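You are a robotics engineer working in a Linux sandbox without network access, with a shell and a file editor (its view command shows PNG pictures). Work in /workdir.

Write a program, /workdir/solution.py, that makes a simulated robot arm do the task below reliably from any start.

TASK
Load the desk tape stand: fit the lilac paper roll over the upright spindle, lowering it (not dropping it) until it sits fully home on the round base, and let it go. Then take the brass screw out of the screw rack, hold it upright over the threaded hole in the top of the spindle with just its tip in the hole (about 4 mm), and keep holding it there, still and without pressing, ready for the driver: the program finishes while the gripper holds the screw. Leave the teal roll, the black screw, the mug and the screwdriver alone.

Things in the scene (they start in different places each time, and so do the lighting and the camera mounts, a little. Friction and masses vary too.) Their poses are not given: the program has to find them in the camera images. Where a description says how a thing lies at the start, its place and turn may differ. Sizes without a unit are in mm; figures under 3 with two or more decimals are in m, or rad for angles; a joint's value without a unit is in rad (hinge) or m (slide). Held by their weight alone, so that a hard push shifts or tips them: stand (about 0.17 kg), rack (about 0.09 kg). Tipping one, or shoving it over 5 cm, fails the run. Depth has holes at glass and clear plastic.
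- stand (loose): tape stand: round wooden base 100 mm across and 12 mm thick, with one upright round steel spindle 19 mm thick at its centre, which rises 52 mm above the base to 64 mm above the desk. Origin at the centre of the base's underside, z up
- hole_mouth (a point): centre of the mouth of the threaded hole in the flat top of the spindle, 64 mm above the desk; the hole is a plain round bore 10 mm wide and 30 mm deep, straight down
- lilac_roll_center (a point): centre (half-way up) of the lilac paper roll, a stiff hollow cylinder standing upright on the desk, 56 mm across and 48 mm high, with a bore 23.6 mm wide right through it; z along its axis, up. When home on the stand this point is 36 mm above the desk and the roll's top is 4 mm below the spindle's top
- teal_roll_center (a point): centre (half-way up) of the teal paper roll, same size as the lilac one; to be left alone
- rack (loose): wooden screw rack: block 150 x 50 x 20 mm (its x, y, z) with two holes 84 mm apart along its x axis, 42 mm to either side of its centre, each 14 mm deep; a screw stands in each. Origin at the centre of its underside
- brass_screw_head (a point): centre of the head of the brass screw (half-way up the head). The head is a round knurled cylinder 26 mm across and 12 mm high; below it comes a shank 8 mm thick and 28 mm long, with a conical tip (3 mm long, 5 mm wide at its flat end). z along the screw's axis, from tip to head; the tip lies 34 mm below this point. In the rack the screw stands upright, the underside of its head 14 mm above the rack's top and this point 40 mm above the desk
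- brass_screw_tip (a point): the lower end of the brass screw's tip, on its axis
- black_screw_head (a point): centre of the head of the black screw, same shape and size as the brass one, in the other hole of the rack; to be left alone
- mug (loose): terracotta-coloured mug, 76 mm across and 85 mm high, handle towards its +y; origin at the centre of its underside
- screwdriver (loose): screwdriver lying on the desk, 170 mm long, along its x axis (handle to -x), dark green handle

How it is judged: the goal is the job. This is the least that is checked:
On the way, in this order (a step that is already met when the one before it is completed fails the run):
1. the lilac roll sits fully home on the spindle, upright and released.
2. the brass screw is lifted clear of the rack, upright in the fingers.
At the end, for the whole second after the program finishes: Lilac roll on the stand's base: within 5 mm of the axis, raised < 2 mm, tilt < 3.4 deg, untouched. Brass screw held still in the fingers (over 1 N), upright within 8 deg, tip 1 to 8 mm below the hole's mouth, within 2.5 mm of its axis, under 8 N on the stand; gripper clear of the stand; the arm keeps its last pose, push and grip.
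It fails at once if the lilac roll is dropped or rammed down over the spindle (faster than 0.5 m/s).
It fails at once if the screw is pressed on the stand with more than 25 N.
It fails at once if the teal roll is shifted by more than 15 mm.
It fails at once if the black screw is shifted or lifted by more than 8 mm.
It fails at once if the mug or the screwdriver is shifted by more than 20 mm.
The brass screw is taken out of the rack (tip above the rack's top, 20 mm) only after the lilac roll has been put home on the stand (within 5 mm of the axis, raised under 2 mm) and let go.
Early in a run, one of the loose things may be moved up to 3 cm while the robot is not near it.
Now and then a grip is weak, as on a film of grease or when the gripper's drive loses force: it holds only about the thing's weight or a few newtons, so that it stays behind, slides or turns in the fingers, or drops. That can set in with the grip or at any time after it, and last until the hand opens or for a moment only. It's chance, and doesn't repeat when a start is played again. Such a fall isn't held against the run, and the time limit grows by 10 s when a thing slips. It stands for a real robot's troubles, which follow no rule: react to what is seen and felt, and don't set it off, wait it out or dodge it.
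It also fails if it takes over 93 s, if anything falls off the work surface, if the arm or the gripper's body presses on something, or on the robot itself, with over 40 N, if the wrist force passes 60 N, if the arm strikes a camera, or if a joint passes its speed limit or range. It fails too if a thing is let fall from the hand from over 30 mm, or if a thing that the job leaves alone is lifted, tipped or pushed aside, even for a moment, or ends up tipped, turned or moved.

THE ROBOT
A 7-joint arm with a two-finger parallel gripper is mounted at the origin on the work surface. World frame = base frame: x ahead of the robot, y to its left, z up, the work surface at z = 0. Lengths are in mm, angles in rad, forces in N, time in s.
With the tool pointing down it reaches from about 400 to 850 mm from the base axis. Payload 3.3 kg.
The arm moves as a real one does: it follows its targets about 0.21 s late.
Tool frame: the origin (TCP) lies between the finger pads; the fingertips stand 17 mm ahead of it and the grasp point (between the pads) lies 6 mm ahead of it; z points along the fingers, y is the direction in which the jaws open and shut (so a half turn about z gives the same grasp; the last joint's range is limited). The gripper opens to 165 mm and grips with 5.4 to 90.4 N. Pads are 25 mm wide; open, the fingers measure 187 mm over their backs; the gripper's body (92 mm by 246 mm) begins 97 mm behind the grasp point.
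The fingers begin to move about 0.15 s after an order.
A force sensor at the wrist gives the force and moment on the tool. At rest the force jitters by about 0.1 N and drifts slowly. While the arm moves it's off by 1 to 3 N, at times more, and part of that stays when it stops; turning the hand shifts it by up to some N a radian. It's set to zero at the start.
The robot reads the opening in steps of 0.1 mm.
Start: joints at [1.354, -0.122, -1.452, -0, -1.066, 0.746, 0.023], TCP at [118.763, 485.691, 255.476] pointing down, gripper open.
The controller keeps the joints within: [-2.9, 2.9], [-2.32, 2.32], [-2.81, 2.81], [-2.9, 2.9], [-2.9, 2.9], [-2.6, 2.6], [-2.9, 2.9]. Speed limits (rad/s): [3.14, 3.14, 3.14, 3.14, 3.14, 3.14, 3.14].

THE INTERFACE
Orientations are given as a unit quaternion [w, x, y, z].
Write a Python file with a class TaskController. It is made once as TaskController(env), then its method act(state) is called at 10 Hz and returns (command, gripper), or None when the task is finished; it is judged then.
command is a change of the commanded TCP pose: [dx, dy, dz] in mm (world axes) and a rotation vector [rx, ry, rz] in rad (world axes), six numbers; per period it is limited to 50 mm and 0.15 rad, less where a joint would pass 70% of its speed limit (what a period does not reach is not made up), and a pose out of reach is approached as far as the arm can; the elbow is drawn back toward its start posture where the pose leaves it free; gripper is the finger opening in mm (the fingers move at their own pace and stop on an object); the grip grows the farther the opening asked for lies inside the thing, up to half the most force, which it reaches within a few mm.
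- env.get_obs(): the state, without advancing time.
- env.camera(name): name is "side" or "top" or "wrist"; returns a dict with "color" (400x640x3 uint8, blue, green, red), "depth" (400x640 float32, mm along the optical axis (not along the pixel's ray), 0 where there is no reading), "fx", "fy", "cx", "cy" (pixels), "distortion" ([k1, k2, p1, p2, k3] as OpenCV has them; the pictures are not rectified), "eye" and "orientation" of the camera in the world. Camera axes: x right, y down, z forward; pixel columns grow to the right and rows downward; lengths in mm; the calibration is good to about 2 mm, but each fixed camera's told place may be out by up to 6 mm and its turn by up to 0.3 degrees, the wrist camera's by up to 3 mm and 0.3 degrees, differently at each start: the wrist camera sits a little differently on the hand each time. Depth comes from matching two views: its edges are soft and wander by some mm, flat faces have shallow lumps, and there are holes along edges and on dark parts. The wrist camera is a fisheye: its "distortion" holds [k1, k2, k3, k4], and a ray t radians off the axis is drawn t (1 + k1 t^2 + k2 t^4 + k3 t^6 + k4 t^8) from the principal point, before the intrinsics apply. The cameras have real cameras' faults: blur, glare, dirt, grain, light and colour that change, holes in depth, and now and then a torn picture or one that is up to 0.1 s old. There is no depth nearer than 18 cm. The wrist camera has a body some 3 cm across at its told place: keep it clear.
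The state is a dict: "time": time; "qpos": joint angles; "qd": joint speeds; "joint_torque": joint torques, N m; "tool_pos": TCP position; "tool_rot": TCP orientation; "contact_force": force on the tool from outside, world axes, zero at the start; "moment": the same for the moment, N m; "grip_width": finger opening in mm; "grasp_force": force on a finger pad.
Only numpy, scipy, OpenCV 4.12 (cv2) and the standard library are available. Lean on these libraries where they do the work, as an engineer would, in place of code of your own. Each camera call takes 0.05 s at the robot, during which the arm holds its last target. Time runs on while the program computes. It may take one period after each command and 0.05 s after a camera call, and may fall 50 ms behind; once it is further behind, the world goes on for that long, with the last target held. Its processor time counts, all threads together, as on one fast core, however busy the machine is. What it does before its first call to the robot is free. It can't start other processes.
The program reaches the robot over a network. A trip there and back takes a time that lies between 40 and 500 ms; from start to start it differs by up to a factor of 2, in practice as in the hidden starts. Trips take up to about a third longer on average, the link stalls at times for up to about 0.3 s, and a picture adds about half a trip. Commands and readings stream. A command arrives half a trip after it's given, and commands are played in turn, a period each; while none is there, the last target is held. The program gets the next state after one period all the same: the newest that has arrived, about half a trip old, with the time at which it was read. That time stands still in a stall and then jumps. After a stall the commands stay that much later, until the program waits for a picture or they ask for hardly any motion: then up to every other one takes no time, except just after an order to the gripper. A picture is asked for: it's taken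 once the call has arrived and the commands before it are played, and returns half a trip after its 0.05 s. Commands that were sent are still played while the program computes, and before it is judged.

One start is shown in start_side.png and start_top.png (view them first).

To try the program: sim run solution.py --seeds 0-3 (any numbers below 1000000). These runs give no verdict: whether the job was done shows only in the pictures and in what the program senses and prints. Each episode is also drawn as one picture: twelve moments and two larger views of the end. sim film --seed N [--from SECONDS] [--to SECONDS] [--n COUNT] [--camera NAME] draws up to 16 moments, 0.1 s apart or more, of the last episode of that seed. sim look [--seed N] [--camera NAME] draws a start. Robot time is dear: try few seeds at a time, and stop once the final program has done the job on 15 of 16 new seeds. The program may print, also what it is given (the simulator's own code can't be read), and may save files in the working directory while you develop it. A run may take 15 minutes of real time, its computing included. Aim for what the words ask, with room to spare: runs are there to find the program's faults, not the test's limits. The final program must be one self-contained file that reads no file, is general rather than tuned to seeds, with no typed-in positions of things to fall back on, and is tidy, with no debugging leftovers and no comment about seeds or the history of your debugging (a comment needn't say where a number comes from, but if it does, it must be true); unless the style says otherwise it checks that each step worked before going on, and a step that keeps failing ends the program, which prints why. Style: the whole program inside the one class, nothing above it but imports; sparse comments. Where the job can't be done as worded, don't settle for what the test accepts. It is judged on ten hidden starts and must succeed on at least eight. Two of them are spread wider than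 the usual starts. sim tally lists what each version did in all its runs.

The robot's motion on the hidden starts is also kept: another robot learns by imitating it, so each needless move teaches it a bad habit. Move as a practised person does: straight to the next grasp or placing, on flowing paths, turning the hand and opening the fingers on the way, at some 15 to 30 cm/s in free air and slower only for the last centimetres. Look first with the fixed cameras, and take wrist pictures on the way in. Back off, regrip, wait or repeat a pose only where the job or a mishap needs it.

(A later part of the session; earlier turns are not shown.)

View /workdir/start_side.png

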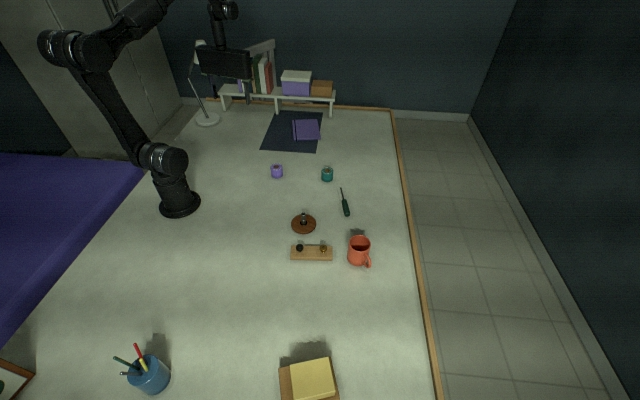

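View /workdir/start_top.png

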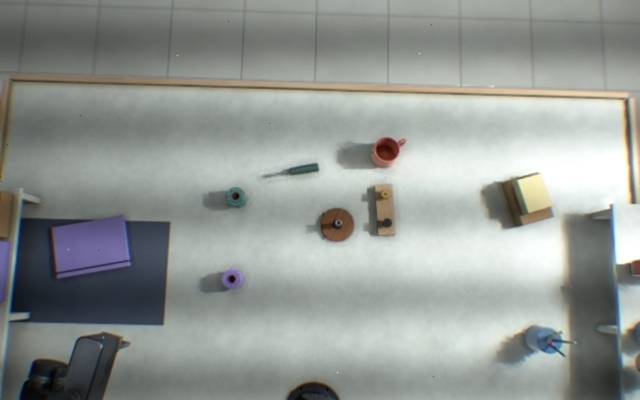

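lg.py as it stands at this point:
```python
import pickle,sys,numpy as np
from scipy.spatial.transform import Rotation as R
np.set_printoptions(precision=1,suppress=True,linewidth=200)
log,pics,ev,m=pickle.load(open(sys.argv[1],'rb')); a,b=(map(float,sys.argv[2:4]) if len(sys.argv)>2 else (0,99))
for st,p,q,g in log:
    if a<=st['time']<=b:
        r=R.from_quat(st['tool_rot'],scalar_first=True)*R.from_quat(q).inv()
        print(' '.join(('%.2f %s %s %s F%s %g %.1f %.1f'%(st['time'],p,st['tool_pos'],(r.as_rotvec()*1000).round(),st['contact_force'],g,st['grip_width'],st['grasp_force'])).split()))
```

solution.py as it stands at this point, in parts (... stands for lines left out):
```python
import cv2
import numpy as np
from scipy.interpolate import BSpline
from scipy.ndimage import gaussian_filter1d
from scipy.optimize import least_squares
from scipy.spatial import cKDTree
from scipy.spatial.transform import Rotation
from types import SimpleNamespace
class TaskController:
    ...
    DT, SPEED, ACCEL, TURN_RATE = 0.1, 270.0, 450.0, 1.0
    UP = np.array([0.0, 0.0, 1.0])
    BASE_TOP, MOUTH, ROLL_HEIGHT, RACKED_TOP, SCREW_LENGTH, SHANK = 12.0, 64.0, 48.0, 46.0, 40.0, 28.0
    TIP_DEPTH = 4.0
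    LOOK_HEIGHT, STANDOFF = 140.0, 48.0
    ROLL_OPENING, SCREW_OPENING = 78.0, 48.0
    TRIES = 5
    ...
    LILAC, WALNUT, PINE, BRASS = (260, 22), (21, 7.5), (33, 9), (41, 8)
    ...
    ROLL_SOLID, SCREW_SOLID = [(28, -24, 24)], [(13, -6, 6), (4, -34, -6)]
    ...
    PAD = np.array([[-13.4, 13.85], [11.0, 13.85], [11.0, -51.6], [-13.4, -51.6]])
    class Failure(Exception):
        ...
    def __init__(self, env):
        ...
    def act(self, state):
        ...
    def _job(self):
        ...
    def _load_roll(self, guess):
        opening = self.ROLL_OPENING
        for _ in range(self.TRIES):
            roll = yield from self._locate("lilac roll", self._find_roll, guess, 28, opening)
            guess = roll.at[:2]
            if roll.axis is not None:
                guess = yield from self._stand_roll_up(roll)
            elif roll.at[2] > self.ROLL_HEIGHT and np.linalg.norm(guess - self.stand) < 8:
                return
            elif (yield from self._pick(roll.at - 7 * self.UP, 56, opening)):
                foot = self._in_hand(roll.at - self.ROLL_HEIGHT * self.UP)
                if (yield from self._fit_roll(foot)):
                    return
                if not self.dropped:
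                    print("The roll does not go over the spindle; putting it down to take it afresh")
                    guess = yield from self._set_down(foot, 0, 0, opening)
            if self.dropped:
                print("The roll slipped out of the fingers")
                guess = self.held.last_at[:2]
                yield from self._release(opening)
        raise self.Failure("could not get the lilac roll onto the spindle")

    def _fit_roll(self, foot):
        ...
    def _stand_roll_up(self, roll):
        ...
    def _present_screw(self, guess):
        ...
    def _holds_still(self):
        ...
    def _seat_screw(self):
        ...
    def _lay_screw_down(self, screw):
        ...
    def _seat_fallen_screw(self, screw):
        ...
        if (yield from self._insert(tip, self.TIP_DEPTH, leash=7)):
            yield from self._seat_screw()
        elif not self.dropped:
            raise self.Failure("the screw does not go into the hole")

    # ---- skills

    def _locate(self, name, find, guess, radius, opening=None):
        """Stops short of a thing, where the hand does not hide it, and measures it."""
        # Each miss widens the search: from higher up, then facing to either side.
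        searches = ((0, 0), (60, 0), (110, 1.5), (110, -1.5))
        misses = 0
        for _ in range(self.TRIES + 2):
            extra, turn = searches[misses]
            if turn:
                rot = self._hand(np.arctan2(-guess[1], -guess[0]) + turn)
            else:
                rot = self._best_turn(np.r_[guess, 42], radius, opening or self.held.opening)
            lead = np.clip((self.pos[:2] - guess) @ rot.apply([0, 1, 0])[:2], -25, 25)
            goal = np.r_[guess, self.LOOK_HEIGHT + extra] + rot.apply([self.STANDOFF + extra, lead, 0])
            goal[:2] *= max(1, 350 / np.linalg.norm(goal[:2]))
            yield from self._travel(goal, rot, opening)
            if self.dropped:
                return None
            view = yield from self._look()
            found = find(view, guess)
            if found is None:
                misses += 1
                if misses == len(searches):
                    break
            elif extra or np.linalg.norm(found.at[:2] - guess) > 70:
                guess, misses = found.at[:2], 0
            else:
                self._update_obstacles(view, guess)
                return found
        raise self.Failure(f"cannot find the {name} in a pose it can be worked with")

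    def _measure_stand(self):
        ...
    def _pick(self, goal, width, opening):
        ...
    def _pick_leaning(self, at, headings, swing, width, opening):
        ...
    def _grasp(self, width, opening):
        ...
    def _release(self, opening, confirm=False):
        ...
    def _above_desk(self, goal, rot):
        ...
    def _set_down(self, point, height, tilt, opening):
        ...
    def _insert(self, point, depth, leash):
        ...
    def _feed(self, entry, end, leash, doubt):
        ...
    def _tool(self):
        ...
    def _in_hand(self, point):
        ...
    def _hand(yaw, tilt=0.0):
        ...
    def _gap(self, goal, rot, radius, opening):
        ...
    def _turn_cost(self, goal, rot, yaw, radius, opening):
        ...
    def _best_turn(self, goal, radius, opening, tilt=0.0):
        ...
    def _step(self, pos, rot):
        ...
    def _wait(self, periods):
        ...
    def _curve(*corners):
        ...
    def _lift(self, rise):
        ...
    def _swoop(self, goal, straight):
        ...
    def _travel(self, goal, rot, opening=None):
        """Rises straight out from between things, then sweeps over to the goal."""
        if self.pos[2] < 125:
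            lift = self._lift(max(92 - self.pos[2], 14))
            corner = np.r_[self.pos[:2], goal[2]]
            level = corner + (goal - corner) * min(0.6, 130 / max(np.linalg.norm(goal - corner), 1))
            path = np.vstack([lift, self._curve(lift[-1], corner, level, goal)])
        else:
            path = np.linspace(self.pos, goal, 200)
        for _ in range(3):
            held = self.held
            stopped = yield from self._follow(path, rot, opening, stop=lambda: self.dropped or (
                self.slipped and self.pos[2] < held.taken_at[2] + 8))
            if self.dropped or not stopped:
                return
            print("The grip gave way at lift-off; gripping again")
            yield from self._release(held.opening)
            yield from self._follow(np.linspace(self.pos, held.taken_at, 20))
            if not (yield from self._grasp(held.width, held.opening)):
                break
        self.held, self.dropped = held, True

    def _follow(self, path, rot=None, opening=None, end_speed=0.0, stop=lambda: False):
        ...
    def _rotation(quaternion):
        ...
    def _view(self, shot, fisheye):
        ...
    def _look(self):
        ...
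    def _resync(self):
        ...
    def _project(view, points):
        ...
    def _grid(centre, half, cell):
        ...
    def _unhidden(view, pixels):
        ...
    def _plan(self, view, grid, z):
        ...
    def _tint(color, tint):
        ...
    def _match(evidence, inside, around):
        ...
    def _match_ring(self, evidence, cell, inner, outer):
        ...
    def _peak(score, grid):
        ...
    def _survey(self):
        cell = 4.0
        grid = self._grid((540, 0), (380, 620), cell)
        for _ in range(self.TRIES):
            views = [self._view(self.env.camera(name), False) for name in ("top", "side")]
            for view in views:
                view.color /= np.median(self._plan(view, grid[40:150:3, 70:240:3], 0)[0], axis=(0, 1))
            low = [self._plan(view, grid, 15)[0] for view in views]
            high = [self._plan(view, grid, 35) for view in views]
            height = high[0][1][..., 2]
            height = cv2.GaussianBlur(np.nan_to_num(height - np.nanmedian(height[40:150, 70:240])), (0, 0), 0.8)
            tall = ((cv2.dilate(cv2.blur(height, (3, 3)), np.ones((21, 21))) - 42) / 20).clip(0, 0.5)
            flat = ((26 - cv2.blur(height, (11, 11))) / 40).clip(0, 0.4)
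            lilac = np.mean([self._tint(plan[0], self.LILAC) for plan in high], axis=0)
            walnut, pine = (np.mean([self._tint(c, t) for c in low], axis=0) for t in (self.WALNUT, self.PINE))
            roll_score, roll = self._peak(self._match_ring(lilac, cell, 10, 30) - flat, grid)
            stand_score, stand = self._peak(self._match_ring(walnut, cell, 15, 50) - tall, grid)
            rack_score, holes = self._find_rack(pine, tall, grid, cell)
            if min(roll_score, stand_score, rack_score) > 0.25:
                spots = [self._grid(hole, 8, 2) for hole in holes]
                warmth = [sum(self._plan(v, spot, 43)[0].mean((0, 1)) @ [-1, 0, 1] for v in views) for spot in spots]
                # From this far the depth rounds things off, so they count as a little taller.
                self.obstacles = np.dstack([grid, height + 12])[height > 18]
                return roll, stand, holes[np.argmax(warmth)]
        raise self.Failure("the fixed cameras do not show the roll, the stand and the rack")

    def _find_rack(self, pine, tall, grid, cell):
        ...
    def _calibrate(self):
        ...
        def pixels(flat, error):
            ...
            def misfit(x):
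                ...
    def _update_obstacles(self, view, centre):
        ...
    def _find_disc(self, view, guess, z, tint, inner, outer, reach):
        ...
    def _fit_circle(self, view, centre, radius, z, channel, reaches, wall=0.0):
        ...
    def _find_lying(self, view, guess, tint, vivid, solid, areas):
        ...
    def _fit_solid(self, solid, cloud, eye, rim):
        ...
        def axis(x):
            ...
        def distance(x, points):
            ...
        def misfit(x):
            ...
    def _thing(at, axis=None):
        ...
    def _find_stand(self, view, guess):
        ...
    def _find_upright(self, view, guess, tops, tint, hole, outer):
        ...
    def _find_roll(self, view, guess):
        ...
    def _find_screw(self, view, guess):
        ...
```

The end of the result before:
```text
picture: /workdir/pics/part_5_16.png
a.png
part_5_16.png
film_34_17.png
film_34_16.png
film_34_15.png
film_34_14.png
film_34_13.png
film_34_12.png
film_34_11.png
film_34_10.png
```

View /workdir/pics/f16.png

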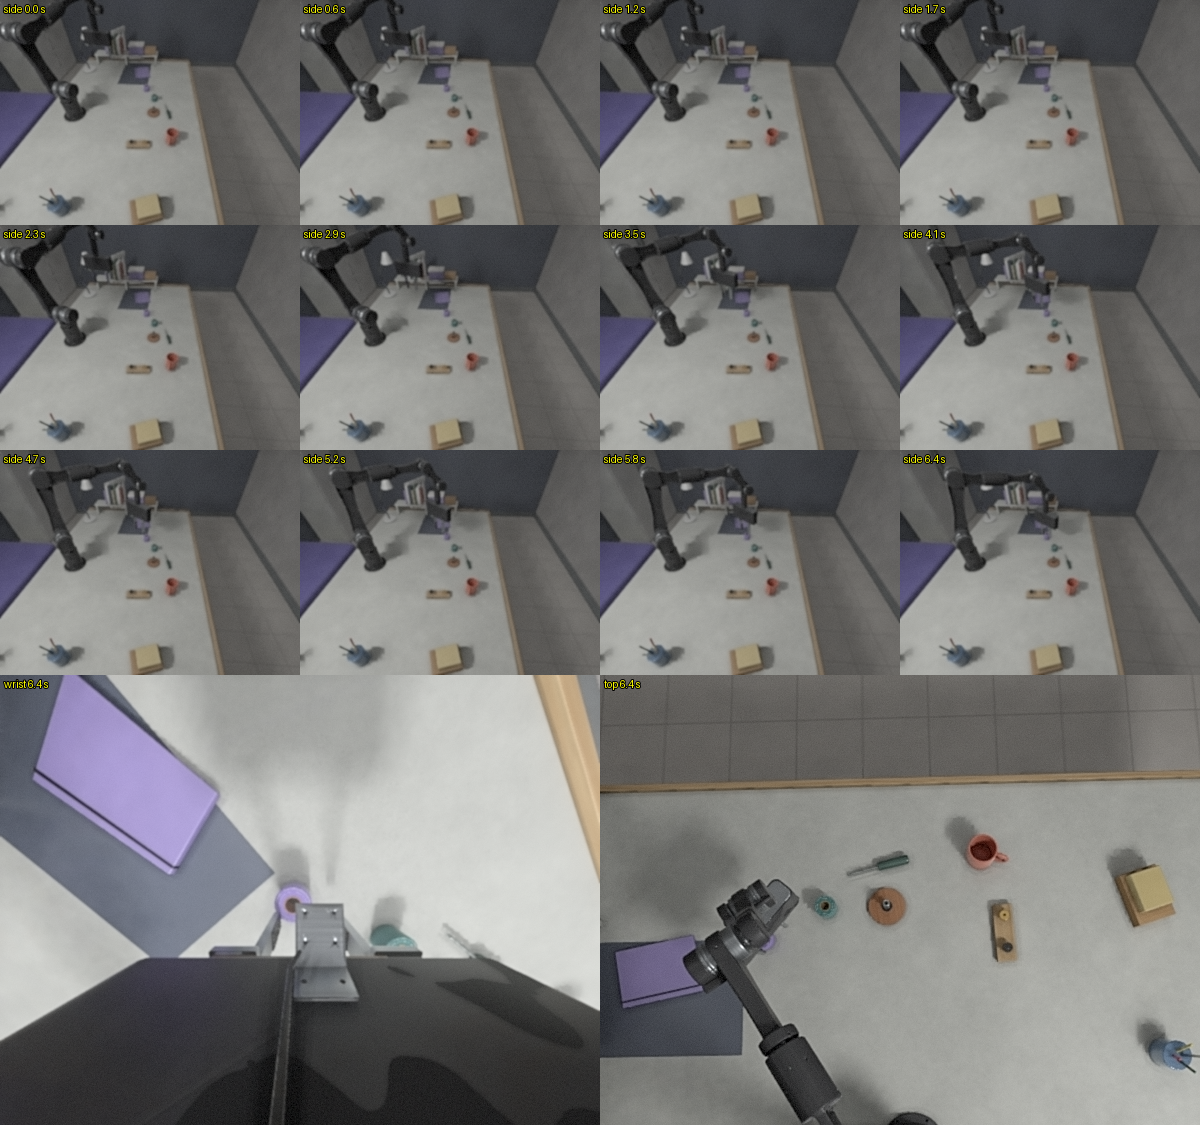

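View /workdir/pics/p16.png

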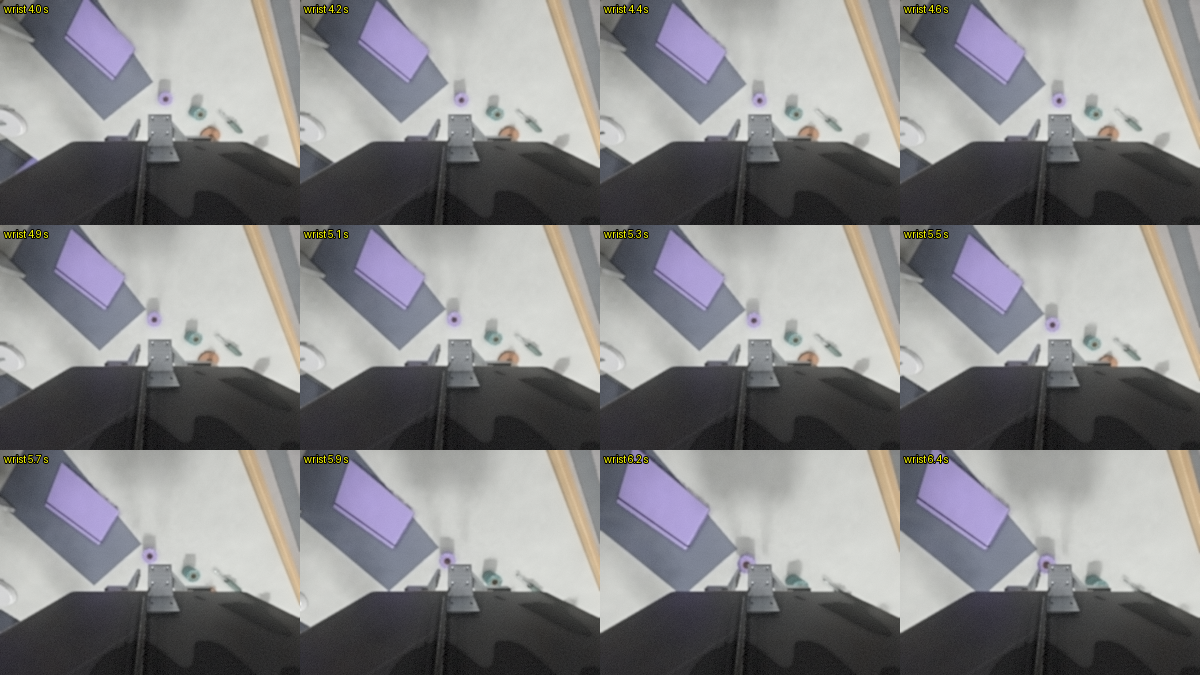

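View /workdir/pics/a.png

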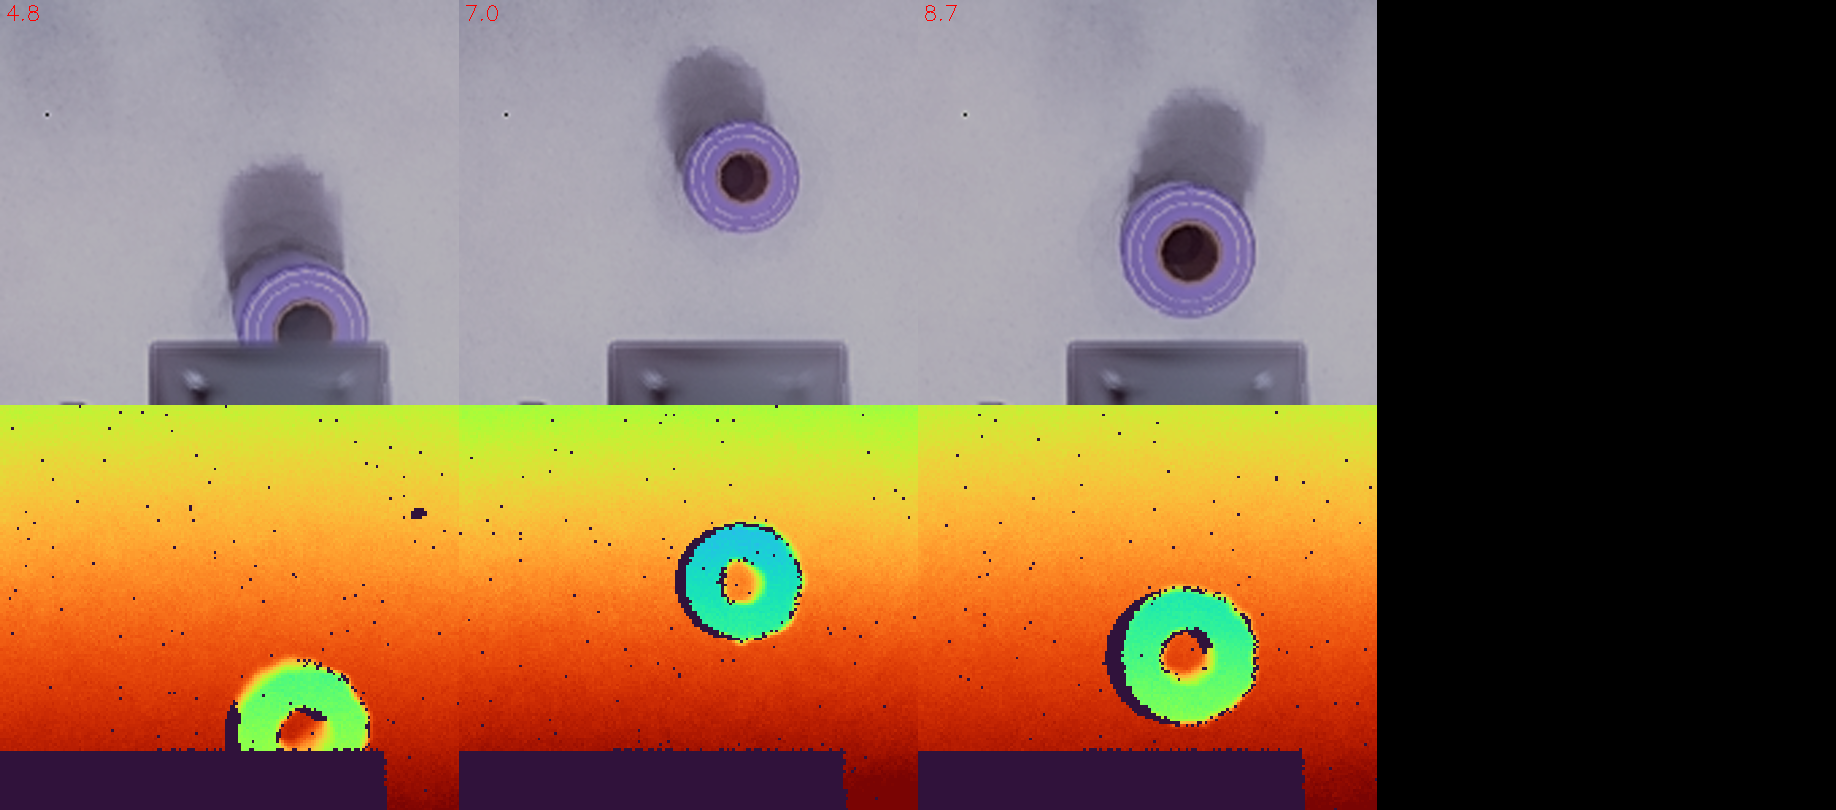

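```bash
cd /workdir; for s in 10 11 12 13 15 16 17 2 7; do p=$(sim film --seed $s --from 0.5 --to 8 --n 16 --camera side | sed 's/.*: //'); cp $p pics/mv_$s.png; done
python3 - <<'E'
import cv2,numpy as np
rows=[]
for s in (10,11,12,13,15,16,17,2,7):
    im=cv2.imread('/workdir/pics/mv_%d.png'%s); h,w=im.shape[0]//4,im.shape[1]//4
    F=[im[r*h:(r+1)*h,c*w:(c+1)*w][80:150,115:190].astype(int) for r in range(4) for c in range(4)]
    rows.append(np.hstack([F[0]]+[np.clip(np.abs(F[i]-F[i-1])*4,0,255) for i in range(1,16)]).astype('u1'))
cv2.imwrite('/workdir/pics/a.png',cv2.resize(np.vstack(rows),None,fx=1.6,fy=1.6))
E
```

View /workdir/pics/a.png

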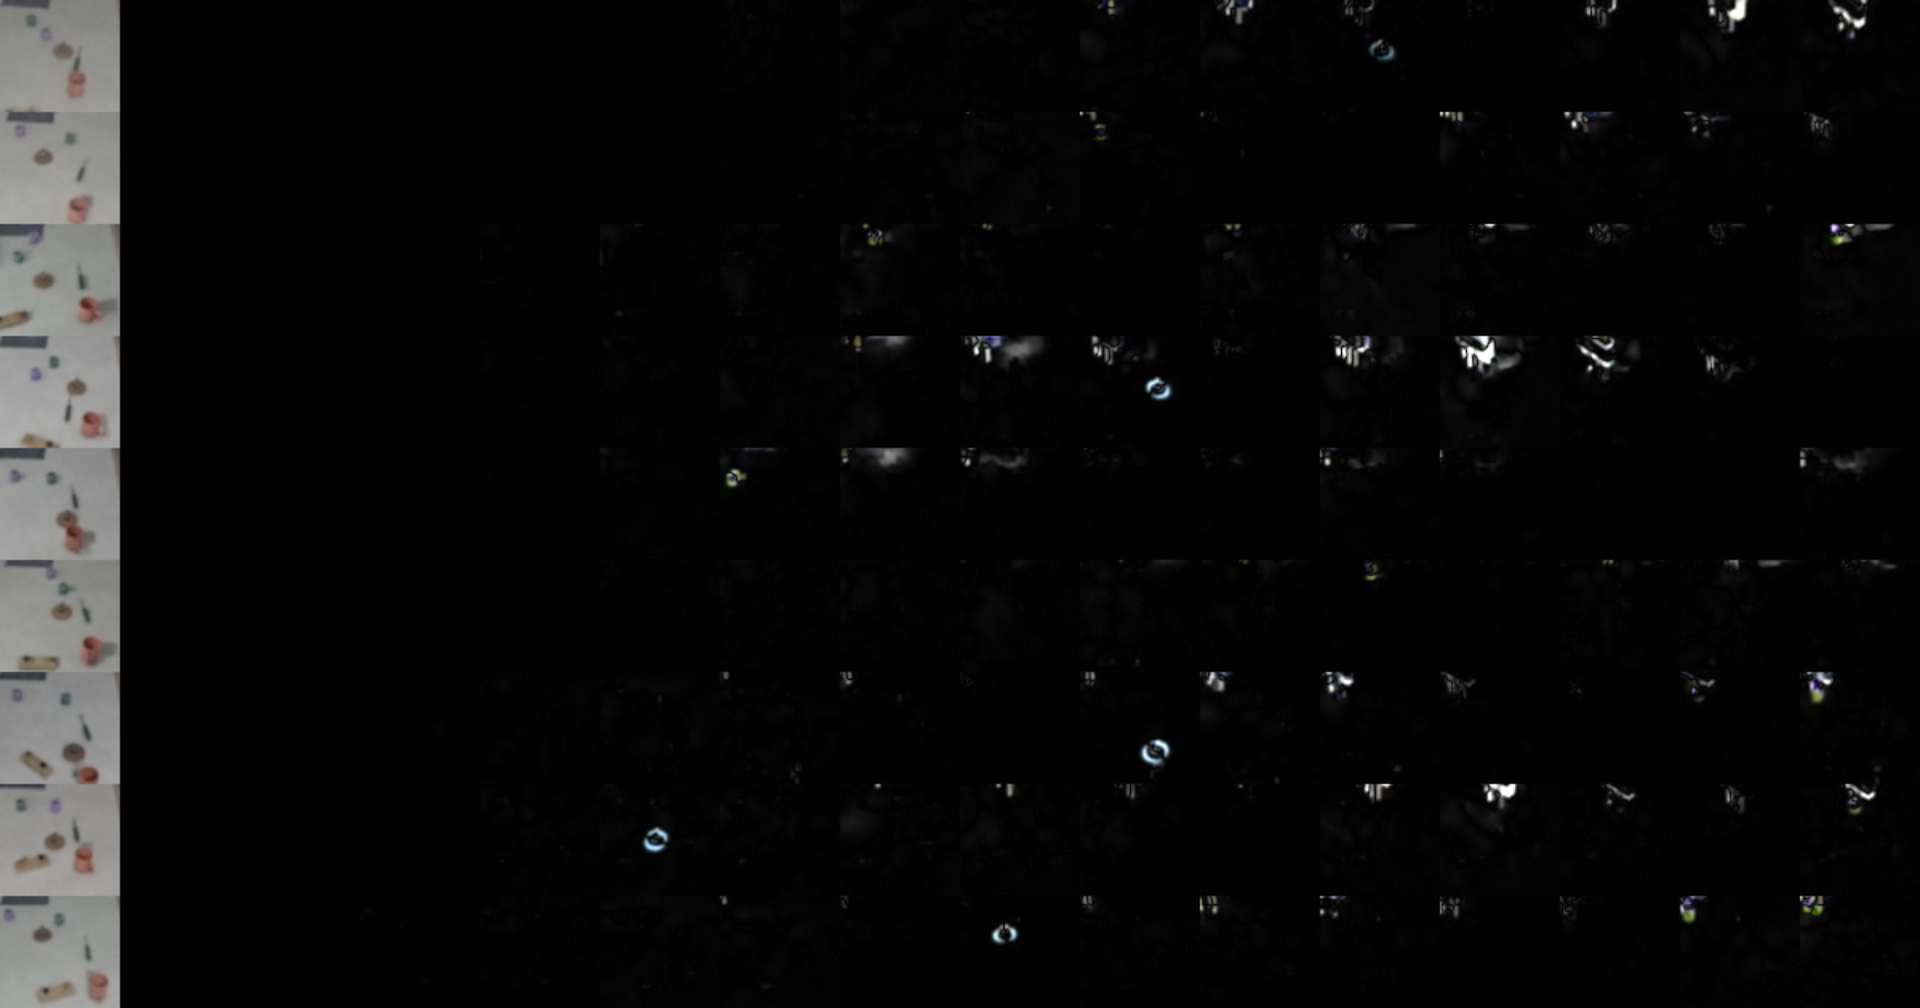

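```bash
cd /workdir; python3 - <<'E'
s=open('solution.py').read()
def rep(a,b):
    global s
    assert s.count(a)==1,a
    s=s.replace(a,b)
rep('''            goal[:2] *= max(1, 350''','''            beside = np.r_[guess, 88] + rot.apply([66, 0, 0])
            if close and not misses and self._gap(beside, rot, 0, opening) > 8:
                goal = beside
            goal[:2] *= max(1, 340''')
rep("radius, opening=None):","radius, opening=None, close=False):")
rep('''        for _ in range(self.TRIES):
            roll = yield from self._locate("lilac roll", self._find_roll, guess, 28, opening)
''','''        for attempt in range(self.TRIES):
            # Early on a thing may still be moved unless the hand is near it, so the first look is a close one.
            roll = yield from self._locate("lilac roll", self._find_roll, guess, 28, opening, close=attempt == 0)
''')
rep("        if self.pos[2] < 125:\n","        if self.pos[2] < 125 and goal[2] > 125:\n")
open('solution.py','w').write(s)
E
mv data/run_* old/; cat solution.py wrap.py > dev.py; sim run dev.py --seeds 15-16 | grep -v drawn; sim film --seed 16 --from 3.8 --to 6.8 --n 16 --camera wrist
```

```text
seed 15: ran (29.2 s, 0.24 s of it while the program computed)
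  peaks (forces smoothed over 0.04 s; joint_speed as a share of its limit): {'wrist_N': 6.06, 'joint_speed': 0.2}
  printed:
    4.7 _find_roll [384. 252.] (array([373.03, 220.18,  48.  ]), None) sc 0.58 bias [0. 0. 0.]
    The grip is weak
    12.3 _find_stand [668. -36.] (array([672.29, -37.64,  12.  ]), None) sc 0.86 bias [ 0.  0. -0.]
    19.7 _find_screw [ 468.06 -324.98] (array([ 464.7, -334.6,   46. ]), None) sc 0.97 bias [ 0.1  0.1 -0.1]
    25.3 _find_stand [672.29 -37.64] (array([673.42, -37.73,  12.  ]), None) sc 0.79 bias [-0.1 -0.3 -0. ]
    Done: the roll is home and the screw's tip is held in the hole
    /workdir/data/run_20211395625.pkl end F [ 1.04  0.41 -0.3 ] err [ 0.06 -0.03  0.26] 24.966 45.2
seed 16: ran (26.14 s, 0.26 s of it while the program computed)
  peaks (forces smoothed over 0.04 s; joint_speed as a share of its limit): {'wrist_N': 4.66, 'joint_speed': 0.17}
  printed:
    4.7 _find_roll [524. 344.] (array([528.64, 351.16,  48.  ]), None) sc 0.92 bias [0. 0. 0.]
    10.2 _find_stand [608.  44.] (array([610.85,  53.81,  12.  ]), None) sc 0.89 bias [ 0.1  0.  -0.1]
    16.9 _find_screw [ 573.48 -249.43] (array([ 574.85, -251.29,   46.  ]), None) sc 0.97 bias [-0.2  0.2 -0.5]
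    22.3 _find_stand [610.85  53.81] (array([611.23,  53.94,  12.  ]), None) sc 0.78 bias [ 0.1 -0.5  0.2]
    Done: the roll is home and the screw's tip is held in the hole
    /workdir/data/run_20204959664.pkl end F [ 0.04 -0.37 -0.55] err [-0.12 -0.03  0.32] 24.966 45.2
2 run
picture: /workdir/pics/part_15_16.png
```

View /workdir/pics/part_15_16.png

```bash
cd /workdir; python3 lg.py data/run_20204959664.pkl 3 16;  python3 lg.py data/run_20204959664.pkl 18.5 27 | awk 'NR%2==0'; cat > an7.py <<'E'
import pickle,glob,numpy as np
np.set_printoptions(precision=2,suppress=True)
M=[]
for f in sorted(glob.glob('old/run_*')+glob.glob('data/run_*')):
    log,pics,ev,m=pickle.load(open(f,'rb')); M.append(m*[1,1,1,1e3,1e3,1e3])
M=np.array(M); _,i=np.unique((M[:,:2]*1.5).round(),axis=0,return_index=True); print(M[i],M[i].mean(0))
E
python3 an7.py
```

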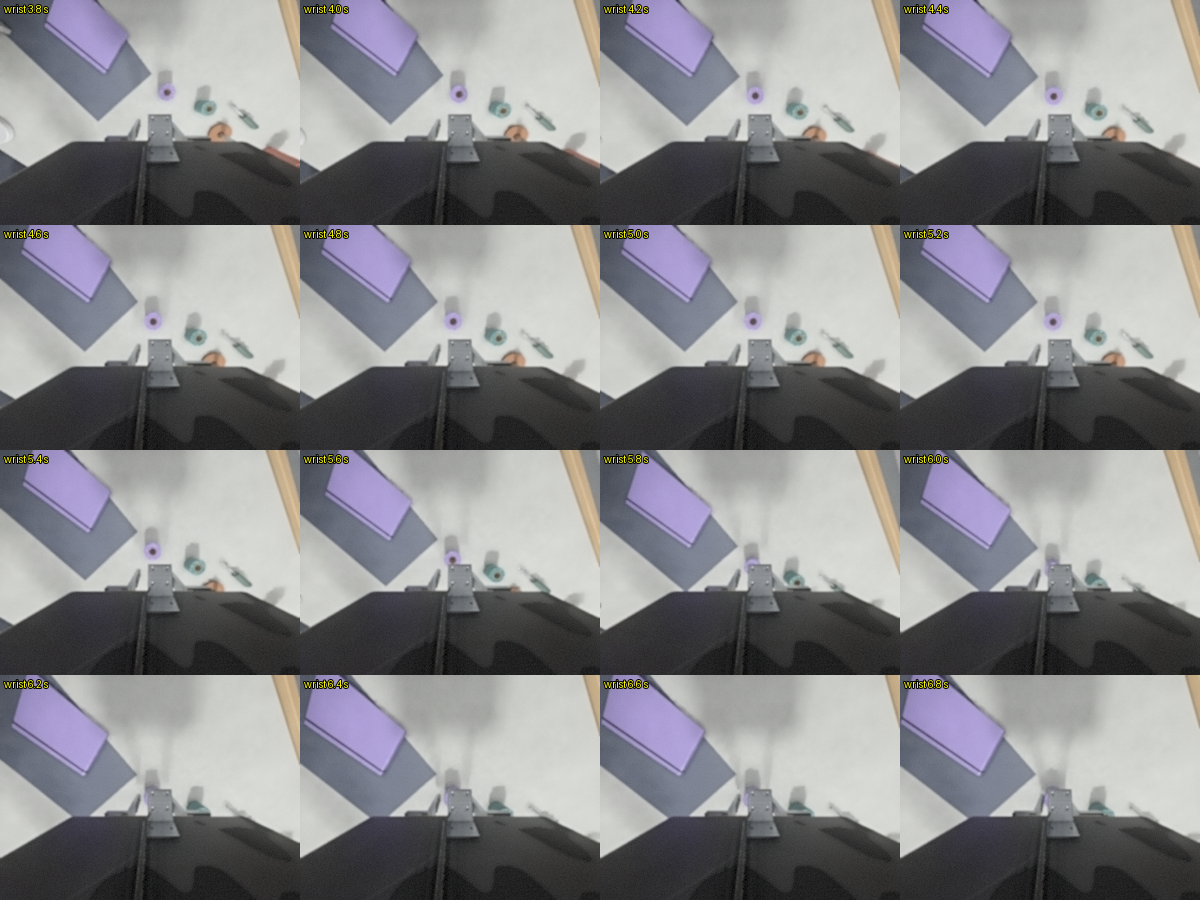

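```text
3.00 [402.3 335.5 123.8] [267.4 407.5 189.2] [ 2. -2. 193.] F[-1.4 0. -0.7] 78 78.0 0.0
3.11 [423.3 324.4 114.2] [291. 394.9 178.7] [ 2. -2. 175.] F[-1.2 0.9 0.3] 78 78.0 0.0
3.23 [440.9 315.1 106.2] [316.4 381.4 167.1] [ 2. -2. 151.] F[-3.5 -0.4 1.1] 78 78.0 0.0
3.32 [454.9 307.7 99.9] [336.4 370.9 158.1] [ 2. -2. 131.] F[-1.5 -0.7 0.4] 78 78.0 0.0
3.42 [465.3 302.2 95.1] [358.2 359.3 148.2] [ 2. -2. 103.] F[-1.3 -1.2 1.2] 78 78.0 0.0
3.51 [472.1 298.6 92. ] [378.1 348.7 138.6] [ 2. -2. 77.] F[-1. -0.6 0.6] 78 78.0 0.0
3.61 [476.3 296.4 90.1] [398.8 336.4 127.2] [ 1. -1. 51.] F[-1. -0.3 0.1] 78 78.0 0.0
3.72 [478.9 295.1 88.9] [420.8 323.4 117. ] [-0. -0. 25.] F[-0.9 0.6 0.5] 78 78.0 0.0
3.82 [480.2 294.4 88.4] [438. 313.7 109.2] [-0. -1. 10.] F[ 0.1 -1.3 -0.5] 78 78.0 0.0
3.92 [480.9 294. 88. ] [451.8 306.7 103.1] [-0. -1. 2.] F[-0.9 -0.7 -0.8] 78 78.0 0.0
4.02 [480.9 294. 88. ] [462.5 302.1 98.7] [ 1. -2. -1.] F[-0.8 -0.8 -0.8] 78 78.0 0.0
4.11 [480.9 294. 88. ] [469.2 299.4 95.8] [ 2. -2. -1.] F[-1. -0.4 -0.2] 78 78.0 0.0
4.22 [482.1 296.6 90.6] [474.5 297.4 93.4] [-1. 0. -1.] F[-0.3 -0.1 -0.2] 78 78.0 0.0
4.78 [486.4 301.7 90.3] [480.8 294.8 90.7] [ 0. -0. -0.] F[-0.9 -0.2 0.1] 78 78.0 0.0
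4.91 [493.7 310.2 89.6] [480.8 294.7 90.6] [ 0. -0. -0.] F[-0.9 -0.3 -0. ] 78 78.0 0.0
4.97 [503.8 322. 88.2] [480.9 294.7 90.6] [-0. 0. -0.] F[-0.9 -0.3 -0.1] 78 78.0 0.0
5.09 [514.8 334.9 85.8] [480.7 294.6 90.6] [-1. 1. -0.] F[-0.9 0.1 -0.2] 78 78.0 0.0
5.21 [522.8 344.3 82.6] [481.9 295.4 90.5] [-2. 2. -1.] F[-1.6 -0.8 0.4] 78 78.0 0.0
5.31 [527.5 349.8 78.7] [486. 299.3 90.3] [-0. 1. -2.] F[-1.4 -0.3 -0.6] 78 78.0 0.0
5.38 [528.6 351.2 73.5] [490.2 304.2 90. ] [-0. 1. -2.] F[-1.7 -1.2 -0.3] 78 78.0 0.0
5.50 [528.6 351.2 64. ] [498.9 314.7 89. ] [ 0. -0. -1.] F[-1.3 -1. -0.5] 78 78.0 0.0
5.60 [528.6 351.2 54.2] [507.7 325.1 87.3] [ 0. -0. -1.] F[-1.4 -0.6 -0.1] 78 78.0 0.0
5.69 [528.6 351.2 48.1] [515.9 334.7 85. ] [ 1. -2. -1.] F[-0.7 0.4 -0.2] 78 78.0 0.0
5.81 [528.6 351.2 44.3] [523.7 344.6 81.1] [ 3. -4. 0.] F[-0.3 0.3 -0.3] 78 78.0 0.0
5.90 [528.6 351.2 42.1] [525.7 349.2 76.7] [ 1. -2. 2.] F[-0.5 0.6 0.3] 78 78.0 0.0
6.00 [528.6 351.2 41. ] [526.6 350.8 70.5] [-0. 1. 4.] F[-0.6 1.2 -0.1] 78 78.0 0.0
6.08 [528.6 351.2 41. ] [528. 351.6 64.9] [0. 1. 3.] F[-1.2 0. 0.3] 78 78.0 0.0
6.18 [528.6 351.2 41. ] [529.6 352.7 56.9] [ 2. -3. 2.] F[-1.2 0.4 -0.8] 46 78.0 0.0
6.29 [528.6 351.2 41. ] [528.9 352.2 50. ] [ 1. -1. 2.] F[-0.8 0.6 -0. ] 46 78.0 0.0
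6.40 [528.6 351.2 41. ] [527.9 351.3 45.4] [-1. 2. 1.] F[-0.9 -0. -0.1] 46 78.0 0.0
6.49 [528.6 351.2 41. ] [527.9 351. 43.1] [-1. 2. 1.] F[-0.2 -0.3 -0.4] 46 78.0 0.0
6.59 [528.6 351.2 41. ] [528.4 351.1 41.9] [-0. 1. 0.] F[-0.7 0.1 -0. ] 46 78.0 0.0
6.70 [528.6 351.2 41. ] [528.7 351. 41.4] [ 0. 1. -0.] F[-0.8 -0.1 -0.1] 46 72.3 0.0
6.79 [528.6 351.2 42. ] [528.8 351. 41.2] [ 0. 0. -0.] F[-0.8 -0.2 0.7] 46 55.9 45.3
6.90 [528.6 351.2 44.1] [528.8 351.1 41.2] [0. 0. 1.] F[-1.4 -0.4 1.1] 46 55.6 45.2
7.00 [528.6 351.2 47.7] [528.9 351.1 41.2] [0. 0. 1.] F[-1.6 -0.5 2.1] 46 55.6 45.2
7.09 [528.6 351.2 53.3] [528.9 351.1 41.2] [ 0. -0. 0.] F[-1.8 -0.6 2.8] 46 55.6 45.2
7.18 [528.6 351.2 62. ] [529. 351.1 41.2] [ 0. -0. 0.] F[-1.8 -0.7 3.3] 46 55.6 45.2
7.29 [528.6 351.2 74.9] [529. 351.1 41.2] [ 0. -0. -0.] F[-1.5 -0.3 3.3] 46 55.6 45.2
7.40 [528.6 351.2 92. ] [529. 351.1 41.2] [ 1. -0. -0.] F[-0.8 0.3 3.7] 46 55.6 45.2
7.50 [528.8 349.1 107.5] [529. 350.8 41.5] [ 0. -0. 1.] F[-0.9 -0.1 -1.4] 46 55.6 45.2
7.61 [529.3 343.4 119.4] [527.8 349.8 45.4] [-3. 4. 10.] F[-0.9 -0.6 -1.3] 46 55.6 45.2
7.67 [530.1 334.1 128.6] [527.3 349.3 49.4] [-4. 5. 26.] F[-0.7 0.6 -2.1] 46 55.6 45.2
7.79 [531.3 320.6 135.3] [528.2 349.9 61.8] [-2. 3. 48.] F[-1.4 -0.2 -1.8] 46 55.6 45.2
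7.90 [532.9 301.9 139.2] [529.1 350.6 76.8] [-0. 0. 74.] F[-0.6 0.3 -2. ] 46 55.6 45.2
7.98 [534.9 278.5 140. ] [529.6 350.7 89.6] [ 1. -2. 104.] F[-1.3 -0.1 -1. ] 46 55.6 45.2
8.11 [537.1 252.1 140. ] [530.7 347.5 107.4] [ 3. -5. 133.] F[-0.3 -0.1 -1.2] 46 55.6 45.2
8.20 [539.4 225.7 140. ] [530.7 341.4 117.9] [ 2. -4. 159.] F[-0.1 -0.1 0.3] 46 55.6 45.2
8.30 [541.6 199.2 140. ] [531.4 331.3 127.1] [ 2. -3. 181.] F[-1.3 -0.5 -1.1] 46 55.6 45.2
8.40 [543.9 172.7 140. ] [534. 317.8 135.3] [ 3. -6. 198.] F[-0.9 1.1 0.8] 46 55.6 45.2
8.50 [546.2 146.3 140. ] [535.1 298.5 138.9] [ 2. -4. 210.] F[-1.6 1.4 -1.7] 46 55.6 45.2
8.59 [548.3 120.9 140. ] [536.5 277.6 140.1] [ 1. -3. 221.] F[-1. 0.8 -0.1] 46 55.6 45.2
8.71 [550.2 99.6 140. ] [539.1 248.5 140.9] [ 1. -2. 218.] F[-0.4 0. -2. ] 46 55.6 45.2
8.80 [551.6 82.6 140. ] [541.2 224.8 141.2] [ 1. -2. 220.] F[-0.2 -0.2 -0.9] 46 55.6 45.2
8.89 [552.7 70.1 140. ] [543.2 200.8 141.3] [ 1. -2. 217.] F[-0.3 -1. -0.7] 46 55.6 45.2
8.99 [553.4 61.7 140. ] [545.5 174.4 141.3] [ 1. -2. 206.] F[ 0.5 0.4 -1.1] 46 55.6 45.2
9.08 [553.8 56.6 140. ] [547.5 150.5 141.4] [ 1. -2. 193.] F[0.2 2.5 0.2] 46 55.6 45.2
9.19 [554.1 53.5 140. ] [549.9 122.4 141.4] [ 1. -1. 167.] F[-1.8 -0.6 -0.4] 46 55.6 45.2
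9.29 [554.3 51.8 140. ] [551.1 101.1 141.4] [ -0. -0. 139.] F[-0.9 -0.7 -1.6] 46 55.6 45.2
9.39 [554.3 50.9 140. ] [551.6 84. 141.3] [ -0. 2. 109.] F[-1.8 -0.6 -1.8] 46 55.6 45.2
9.50 [554.3 50.9 140. ] [552.5 70.9 140.9] [-0. 2. 78.] F[-1.7 -0.5 -1.1] 46 55.6 45.2
9.60 [554.3 50.9 140. ] [553.4 62.9 140.5] [-0. 1. 54.] F[-1. 0.2 -0.5] 46 55.6 45.2
9.70 [556.2 51. 139.8] [553.8 57.7 140.2] [-0. 0. 33.] F[-2. 0.4 -0.8] 46 55.6 45.2
10.28 [561.8 51.3 139.3] [554.5 50.8 139.8] [-0. 0. -0.] F[-1.2 0.7 -1. ] 46 55.6 45.2
10.37 [571.1 51.8 138.4] [554.5 50.7 139.8] [-0. 0. -0.] F[-1.2 0.7 -1. ] 46 55.6 45.2
10.48 [584. 52.5 136.3] [554.5 50.6 139.8] [-0. 0. -1.] F[-1.2 0.7 -1. ] 46 55.6 45.2
10.58 [597.4 53.2 132.8] [554.5 50.6 139.8] [-0. 0. -1.] F[-1.2 0.7 -1. ] 46 55.6 45.2
10.69 [606.4 53.6 128.3] [554.7 50.5 139.5] [-0. 1. -1.] F[-1.6 0.3 -1.1] 46 55.6 45.2
10.78 [610.5 53.8 123.1] [557.9 50.8 139.1] [-0. 1. -1.] F[-2.4 1.1 -0.8] 46 55.6 45.2
10.85 [611. 53.9 116.7] [562.3 51.2 138.9] [-0. 0. -0.] F[-2.1 0.6 -0.1] 46 55.6 45.2
10.98 [611. 53.9 111.4] [575.4 52.6 137.6] [ 0. -1. 1.] F[-1.9 0.4 0.2] 46 55.6 45.2
11.09 [611. 53.9 108.2] [588.4 53.9 134.8] [ 0. -2. 2.] F[-1.6 -0.7 -0.5] 46 55.6 45.2
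11.18 [611. 53.9 106.4] [599.2 54.4 131.3] [ 1. -5. 1.] F[-0.5 1.1 -0.8] 46 55.6 45.2
11.28 [611. 53.9 104.6] [605.6 54. 126.6] [ 1. -3. 0.] F[-0.7 0.5 -0.8] 46 55.6 45.2
11.38 [611. 53.9 102.8] [608.3 53.2 121.1] [ 0. 0. -1.] F[-1.5 1.3 -1.8] 46 55.6 45.2
11.47 [611. 53.9 101. ] [609.8 52.5 117.8] [ 0. 1. -2.] F[-1.3 0.8 -1.4] 46 55.6 45.2
11.58 [611. 53.9 99.2] [612.8 52.1 113.7] [ 1. -4. -4.] F[-0.3 0.8 -1.1] 46 55.6 45.2
11.69 [611. 53.9 97.4] [612.2 52.7 109.9] [ 0. -2. -2.] F[-1.3 0.3 -1.4] 46 55.6 45.2
11.79 [611. 53.9 95.6] [611.6 53.1 107.2] [ 0. -1. -2.] F[-0.9 0.5 -1.1] 46 55.6 45.2
11.88 [611. 53.9 93.8] [611.4 53.3 105.1] [ 0. -1. -1.] F[-0.9 0.8 -0.6] 46 55.6 45.2
11.97 [611. 53.9 90.8] [611.4 53.4 103.4] [ 0. -1. -1.] F[-1.3 0.7 -1.1] 46 55.6 45.2
12.09 [611. 53.9 86.6] [611.3 53.5 100.9] [ 0. -0. -1.] F[-1.4 0.7 -0.6] 46 55.6 45.2
12.18 [611. 53.9 81.4] [611.3 53.6 99.2] [ 0. -0. -1.] F[-1.6 0.6 -0.6] 46 55.6 45.2
12.29 [611. 53.9 76.2] [611.2 53.7 97.1] [ 0. -0. -1.] F[-1.4 0.7 -0.4] 46 55.6 45.2
12.38 [611. 53.9 71. ] [611.3 53.7 95.4] [ 0. -0. -1.] F[-1.6 0.2 -0.4] 46 55.6 45.2
12.48 [611. 53.9 65.8] [611.3 53.7 93. ] [ 0. -0. -1.] F[-1.2 0.1 -0.3] 46 55.6 45.2
12.58 [611. 53.9 60.6] [611.3 53.7 89.8] [ 0. -0. -1.] F[-1.4 0.4 -0.6] 46 55.6 45.2
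12.69 [611. 53.9 57.4] [611.3 53.7 85.1] [ 0. -0. -1.] F[-0.9 0.4 -1.1] 46 55.6 45.2
12.79 [611. 53.9 55.4] [611.2 53.7 80.2] [ 0. -0. -1.] F[-1.1 0.3 -1.1] 46 55.6 45.2
12.88 [611. 53.9 53.9] [611.2 53.7 76. ] [ 0. -0. -1.] F[-2.1 0.9 -0.9] 46 55.6 45.2
12.98 [611. 53.9 52.4] [611.2 53.7 70.4] [ 0. -0. -1.] F[-1.3 0.5 -0.6] 46 55.6 45.2
13.09 [611. 53.9 52.4] [611.2 53.7 65. ] [ 0. 0. -1.] F[-1.9 0.3 -1.2] 46 55.6 45.2
13.19 [611. 53.9 52.4] [611.1 53.7 60.7] [ 0. 0. -1.] F[-1. -0. -0.6] 46 55.6 45.2
13.28 [611. 53.9 52.4] [611.1 53.7 57.9] [ 0. 0. -1.] F[-1.1 0.7 -1.1] 46 55.6 45.2
13.38 [611. 53.9 52.4] [611.2 53.7 55.9] [ 0. -0. -1.] F[-1.7 0.6 -0.7] 46 55.6 45.2
13.48 [611. 53.9 52.4] [611.2 53.7 54.1] [ 0. -0. -1.] F[-1. 0.4 -0.6] 46 55.6 45.2
13.58 [611. 53.9 52.4] [611.1 53.6 53.2] [ 0. 0. -1.] F[-1. -0. 1.1] 78 55.6 45.2
13.68 [611. 53.9 52.4] [611.1 53.6 53.2] [ 0. 0. -1.] F[-1.1 0.3 1.6] 78 55.6 45.2
13.78 [611. 53.9 52.4] [611.1 53.6 53.2] [ 0. 0. -1.] F[-1.2 0.3 2.4] 78 55.6 45.2
13.88 [611. 53.9 54.6] [611.1 53.6 53.2] [ 0. 0. -1.] F[-1.4 0.3 3.5] 78 55.6 45.2
13.97 [611. 53.9 60.9] [611.1 53.6 53.2] [ 0. 0. -1.] F[-2. 0.2 4.6] 78 55.6 45.2
14.08 [611. 53.9 71.4] [611.7 53.6 52.5] [ 0. -2. -1.] F[-1.1 0.5 -0.4] 78 62.9 0.0
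14.17 [611. 53.9 86.2] [612.3 53.7 51.9] [ 0. -3. -1.] F[-1. 0.6 -0. ] 78 75.1 0.0
14.28 [610.7 53. 102.7] [612.2 53.7 51.7] [ 0. -3. 0.] F[-1.3 0.6 0.1] 48 77.7 0.0
14.38 [609.5 48.8 115.4] [612.1 53.7 51.7] [ 0. -3. 7.] F[-0.8 0.9 -0.2] 48 78.0 0.0
14.48 [607.2 41.3 125.4] [609.5 53.4 53.1] [-0. 5. 20.] F[-1.9 0.8 -1.6] 48 78.0 0.0
14.58 [603.9 30.2 132.9] [608.1 53.2 60.6] [-1. 9. 39.] F[-1.9 0.5 -1.6] 48 78.0 0.0
14.68 [599.2 14.6 138. ] [610.1 53.4 72.8] [-0. 4. 63.] F[-1.2 -0. -1.1] 48 78.0 0.0
14.78 [593.1 -5.7 140. ] [612.1 53.7 86. ] [ 0. -2. 92.] F[ 0.2 0.5 -1.1] 48 73.6 0.0
14.88 [585.8 -29.9 140. ] [611.4 53.4 101.7] [ 0. -2. 123.] F[-1.2 4.2 0.2] 48 52.9 0.0
14.98 [578.3 -55. 140. ] [609.9 48.3 114. ] [ 0. -2. 151.] F[-1.3 0.9 0.6] 48 48.6 0.0
15.08 [570.7 -80. 140. ] [607.4 39.8 123.8] [ 0. -2. 172.] F[-1.2 1.4 0.8] 48 48.1 0.0
15.19 [ 563.2 -105. 140. ] [603.5 26.3 132.1] [ 0. -1. 187.] F[-2.8 1.2 0.4] 48 48.0 0.0
15.28 [ 555.7 -130. 140. ] [601.1 12.6 137.6] [ -0. -5. 203.] F[0.1 1.7 0.9] 48 48.0 0.0
15.38 [ 548.6 -153.7 140. ] [594.2 -9.3 140.4] [ -0. -3. 210.] F[-2.9 0.4 1.1] 48 48.0 0.0
15.48 [ 542.7 -173.4 140. ] [587.2 -32.2 141.4] [ -0. -2. 213.] F[-0.3 -0.6 1.3] 48 48.0 0.0
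15.57 [ 538. -189. 140.] [581.3 -52.3 141.7] [ -0. -2. 219.] F[-1.4 1.1 0.6] 48 48.0 0.0
15.68 [ 534.5 -200.6 140. ] [572.6 -81.2 141.9] [ -0. -2. 208.] F[-1.9 1.3 0.2] 48 48.0 0.0
15.78 [ 532.2 -208.3 140. ] [ 565.7 -104. 142. ] [ -1. -2. 201.] F[-1.5 1.3 -0. ] 48 48.0 0.0
15.88 [ 530.8 -213.1 140. ] [ 557.7 -130.8 142. ] [ -1. -2. 182.] F[-1.6 2. 0.8] 48 48.0 0.0
15.95 [ 529.9 -216. 140. ] [ 552.7 -147.1 142. ] [ -1. -2. 172.] F[-0. 0. -0.5] 48 48.0 0.0
18.66 [ 574.9 -251.3 44. ] [ 575.2 -252.2 49.1] [-0. -1. -2.] F[-1.2 0.8 0.5] 16 48.0 0.0
18.86 [ 574.9 -251.3 44. ] [ 575.2 -252.2 45.5] [-0. -1. -2.] F[-1.7 0.6 -0.1] 16 48.0 0.0
19.07 [ 574.9 -251.3 45. ] [ 575.1 -252.1 44.7] [ 0. -1. -2.] F[-1.8 0.7 0.2] 16 25.0 45.2
19.24 [ 574.9 -251.3 50.7] [ 575.2 -252.1 44.7] [ 0. -1. -2.] F[-1.7 0.5 0.9] 16 25.0 45.2
19.46 [ 574.9 -251.3 64.9] [ 575.3 -251.9 44.7] [ 0. -1. -1.] F[-1.7 0.6 1.5] 16 25.0 45.2
19.62 [ 574.9 -251.2 94.5] [ 575.3 -251.8 44.7] [ 0. -1. -1.] F[-1.7 0.3 1.5] 16 25.0 45.2
19.87 [ 574.5 -242.5 120.8] [ 573.8 -251. 49.2] [2. 4. 1.] F[-1.3 0.7 -1.5] 16 25.0 45.2
20.05 [ 573.7 -218.7 135.9] [ 574.7 -251.3 65.5] [1. 1. 6.] F[-1.2 0.6 -1.9] 16 25.0 45.2
20.27 [ 572.2 -175.6 140. ] [ 575.7 -250.5 96.3] [-0. -2. 13.] F[-0.7 0.7 -0.7] 16 25.0 45.2
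20.44 [ 570.4 -122.8 140. ] [ 575.5 -242.1 118.1] [-1. -2. 19.] F[-1. 0.8 -0.7] 16 25.0 45.2
20.66 [568.5 -70. 140. ] [ 576. -216.2 136.4] [-2. -5. 22.] F[-0.9 -0.5 0.3] 16 25.0 45.2
20.87 [566.9 -23.7 140. ] [ 574.2 -171.7 141.6] [-1. -3. 23.] F[-0.4 0.6 -1.4] 16 25.0 45.2
21.06 [565.9 5.6 140. ] [ 572.6 -122.8 142.5] [-0. -3. 23.] F[-0.9 0.4 -0.9] 16 25.0 45.2
21.26 [565.4 19. 140. ] [570.8 -70.4 142.6] [-0. -2. 22.] F[-1.2 0.7 -0. ] 16 25.0 45.2
21.46 [565.3 23.8 140. ] [568.8 -24.4 142.6] [ 0. -2. 23.] F[-2.2 0.9 -1.5] 16 25.0 45.2
21.67 [565.2 24.7 140. ] [566.7 5.2 142.2] [ 0. -1. 15.] F[-1. 2.1 0. ] 16 25.0 45.2
21.87 [566.9 25.2 140. ] [565.9 17.8 141. ] [ 0. -0. 6.] F[-2.1 2.1 -0.1] 16 25.0 45.2
22.54 [579.1 33.1 138.4] [565.4 24. 140.4] [-0. -0. -1.] F[-1.5 0.5 -0.8] 16 25.0 45.2
22.74 [600.6 47. 131.9] [565.4 24.2 140.4] [-0. -0. -0.] F[-1.7 0.6 -0.6] 16 25.0 45.2
22.94 [611. 53.7 120.9] [567.6 25.3 139.6] [-0. 1. -2.] F[-2.1 0.8 0. ] 16 25.0 45.2
23.15 [611.4 54. 108.8] [582.8 33.9 137.7] [-1. -1. -5.] F[-2. 1.2 0.1] 16 25.0 45.2
23.35 [611.4 54. 103.9] [602.5 47. 130.5] [-0. -6. -1.] F[-0.4 0.2 0. ] 16 25.0 45.2
23.54 [611.4 54. 100.6] [609. 54.1 119.9] [-0. 0. 6.] F[-1.7 0.1 -0.8] 16 25.0 45.2
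23.73 [611.4 54. 98.7] [613.1 54.7 112.3] [ 0. -5. 2.] F[-0.5 0.5 -0.4] 16 25.0 45.2
23.94 [611.4 54. 98.7] [611.7 54.6 105.2] [ 0. -1. 1.] F[-1.6 1. -0.5] 16 25.0 45.2
24.14 [611.4 54. 98.7] [611.6 54.5 101.3] [-0. -0. 1.] F[-1.8 0.7 -0.1] 16 25.0 45.2
24.35 [611.4 54. 98.7] [610.9 54. 99.4] [-0. 1. 0.] F[-1.4 0.8 0.1] 16 25.0 45.2
24.53 [611.4 54. 98.7] [611.3 53.9 99.1] [-0. 0. -0.] F[-1.9 0.8 -0.4] 16 25.0 45.2
[[-1.    0.35  0.94 -0.15 -3.82 -1.25]
 [-0.68 -0.91  0.29  0.23 -0.62  0.3 ]
 [-0.75 -0.03  1.79  0.15 -0.99  0.33]
 [-0.54  2.75 -0.94 -0.25 -1.45 -0.93]
 [-0.31 -1.3  -1.09  0.09 -2.03 -2.79]
 [ 0.11  0.52  0.92 -0.01 -0.82 -0.7 ]
 [ 0.03  1.79 -2.22 -0.15 -0.93  0.33]
 [ 0.51 -1.34  0.84  0.24 -1.26 -0.68]
 [ 0.73  0.29  0.44  0.12 -0.94 -0.28]
 [ 0.51  1.7   2.07 -0.2  -1.55 -2.66]
 [ 1.84 -0.57 -0.03  0.15 -0.17  0.64]
 [ 2.68  0.36  1.66  0.14 -0.24 -0.07]] [ 0.26  0.3   0.39  0.03 -1.24 -0.65]
```

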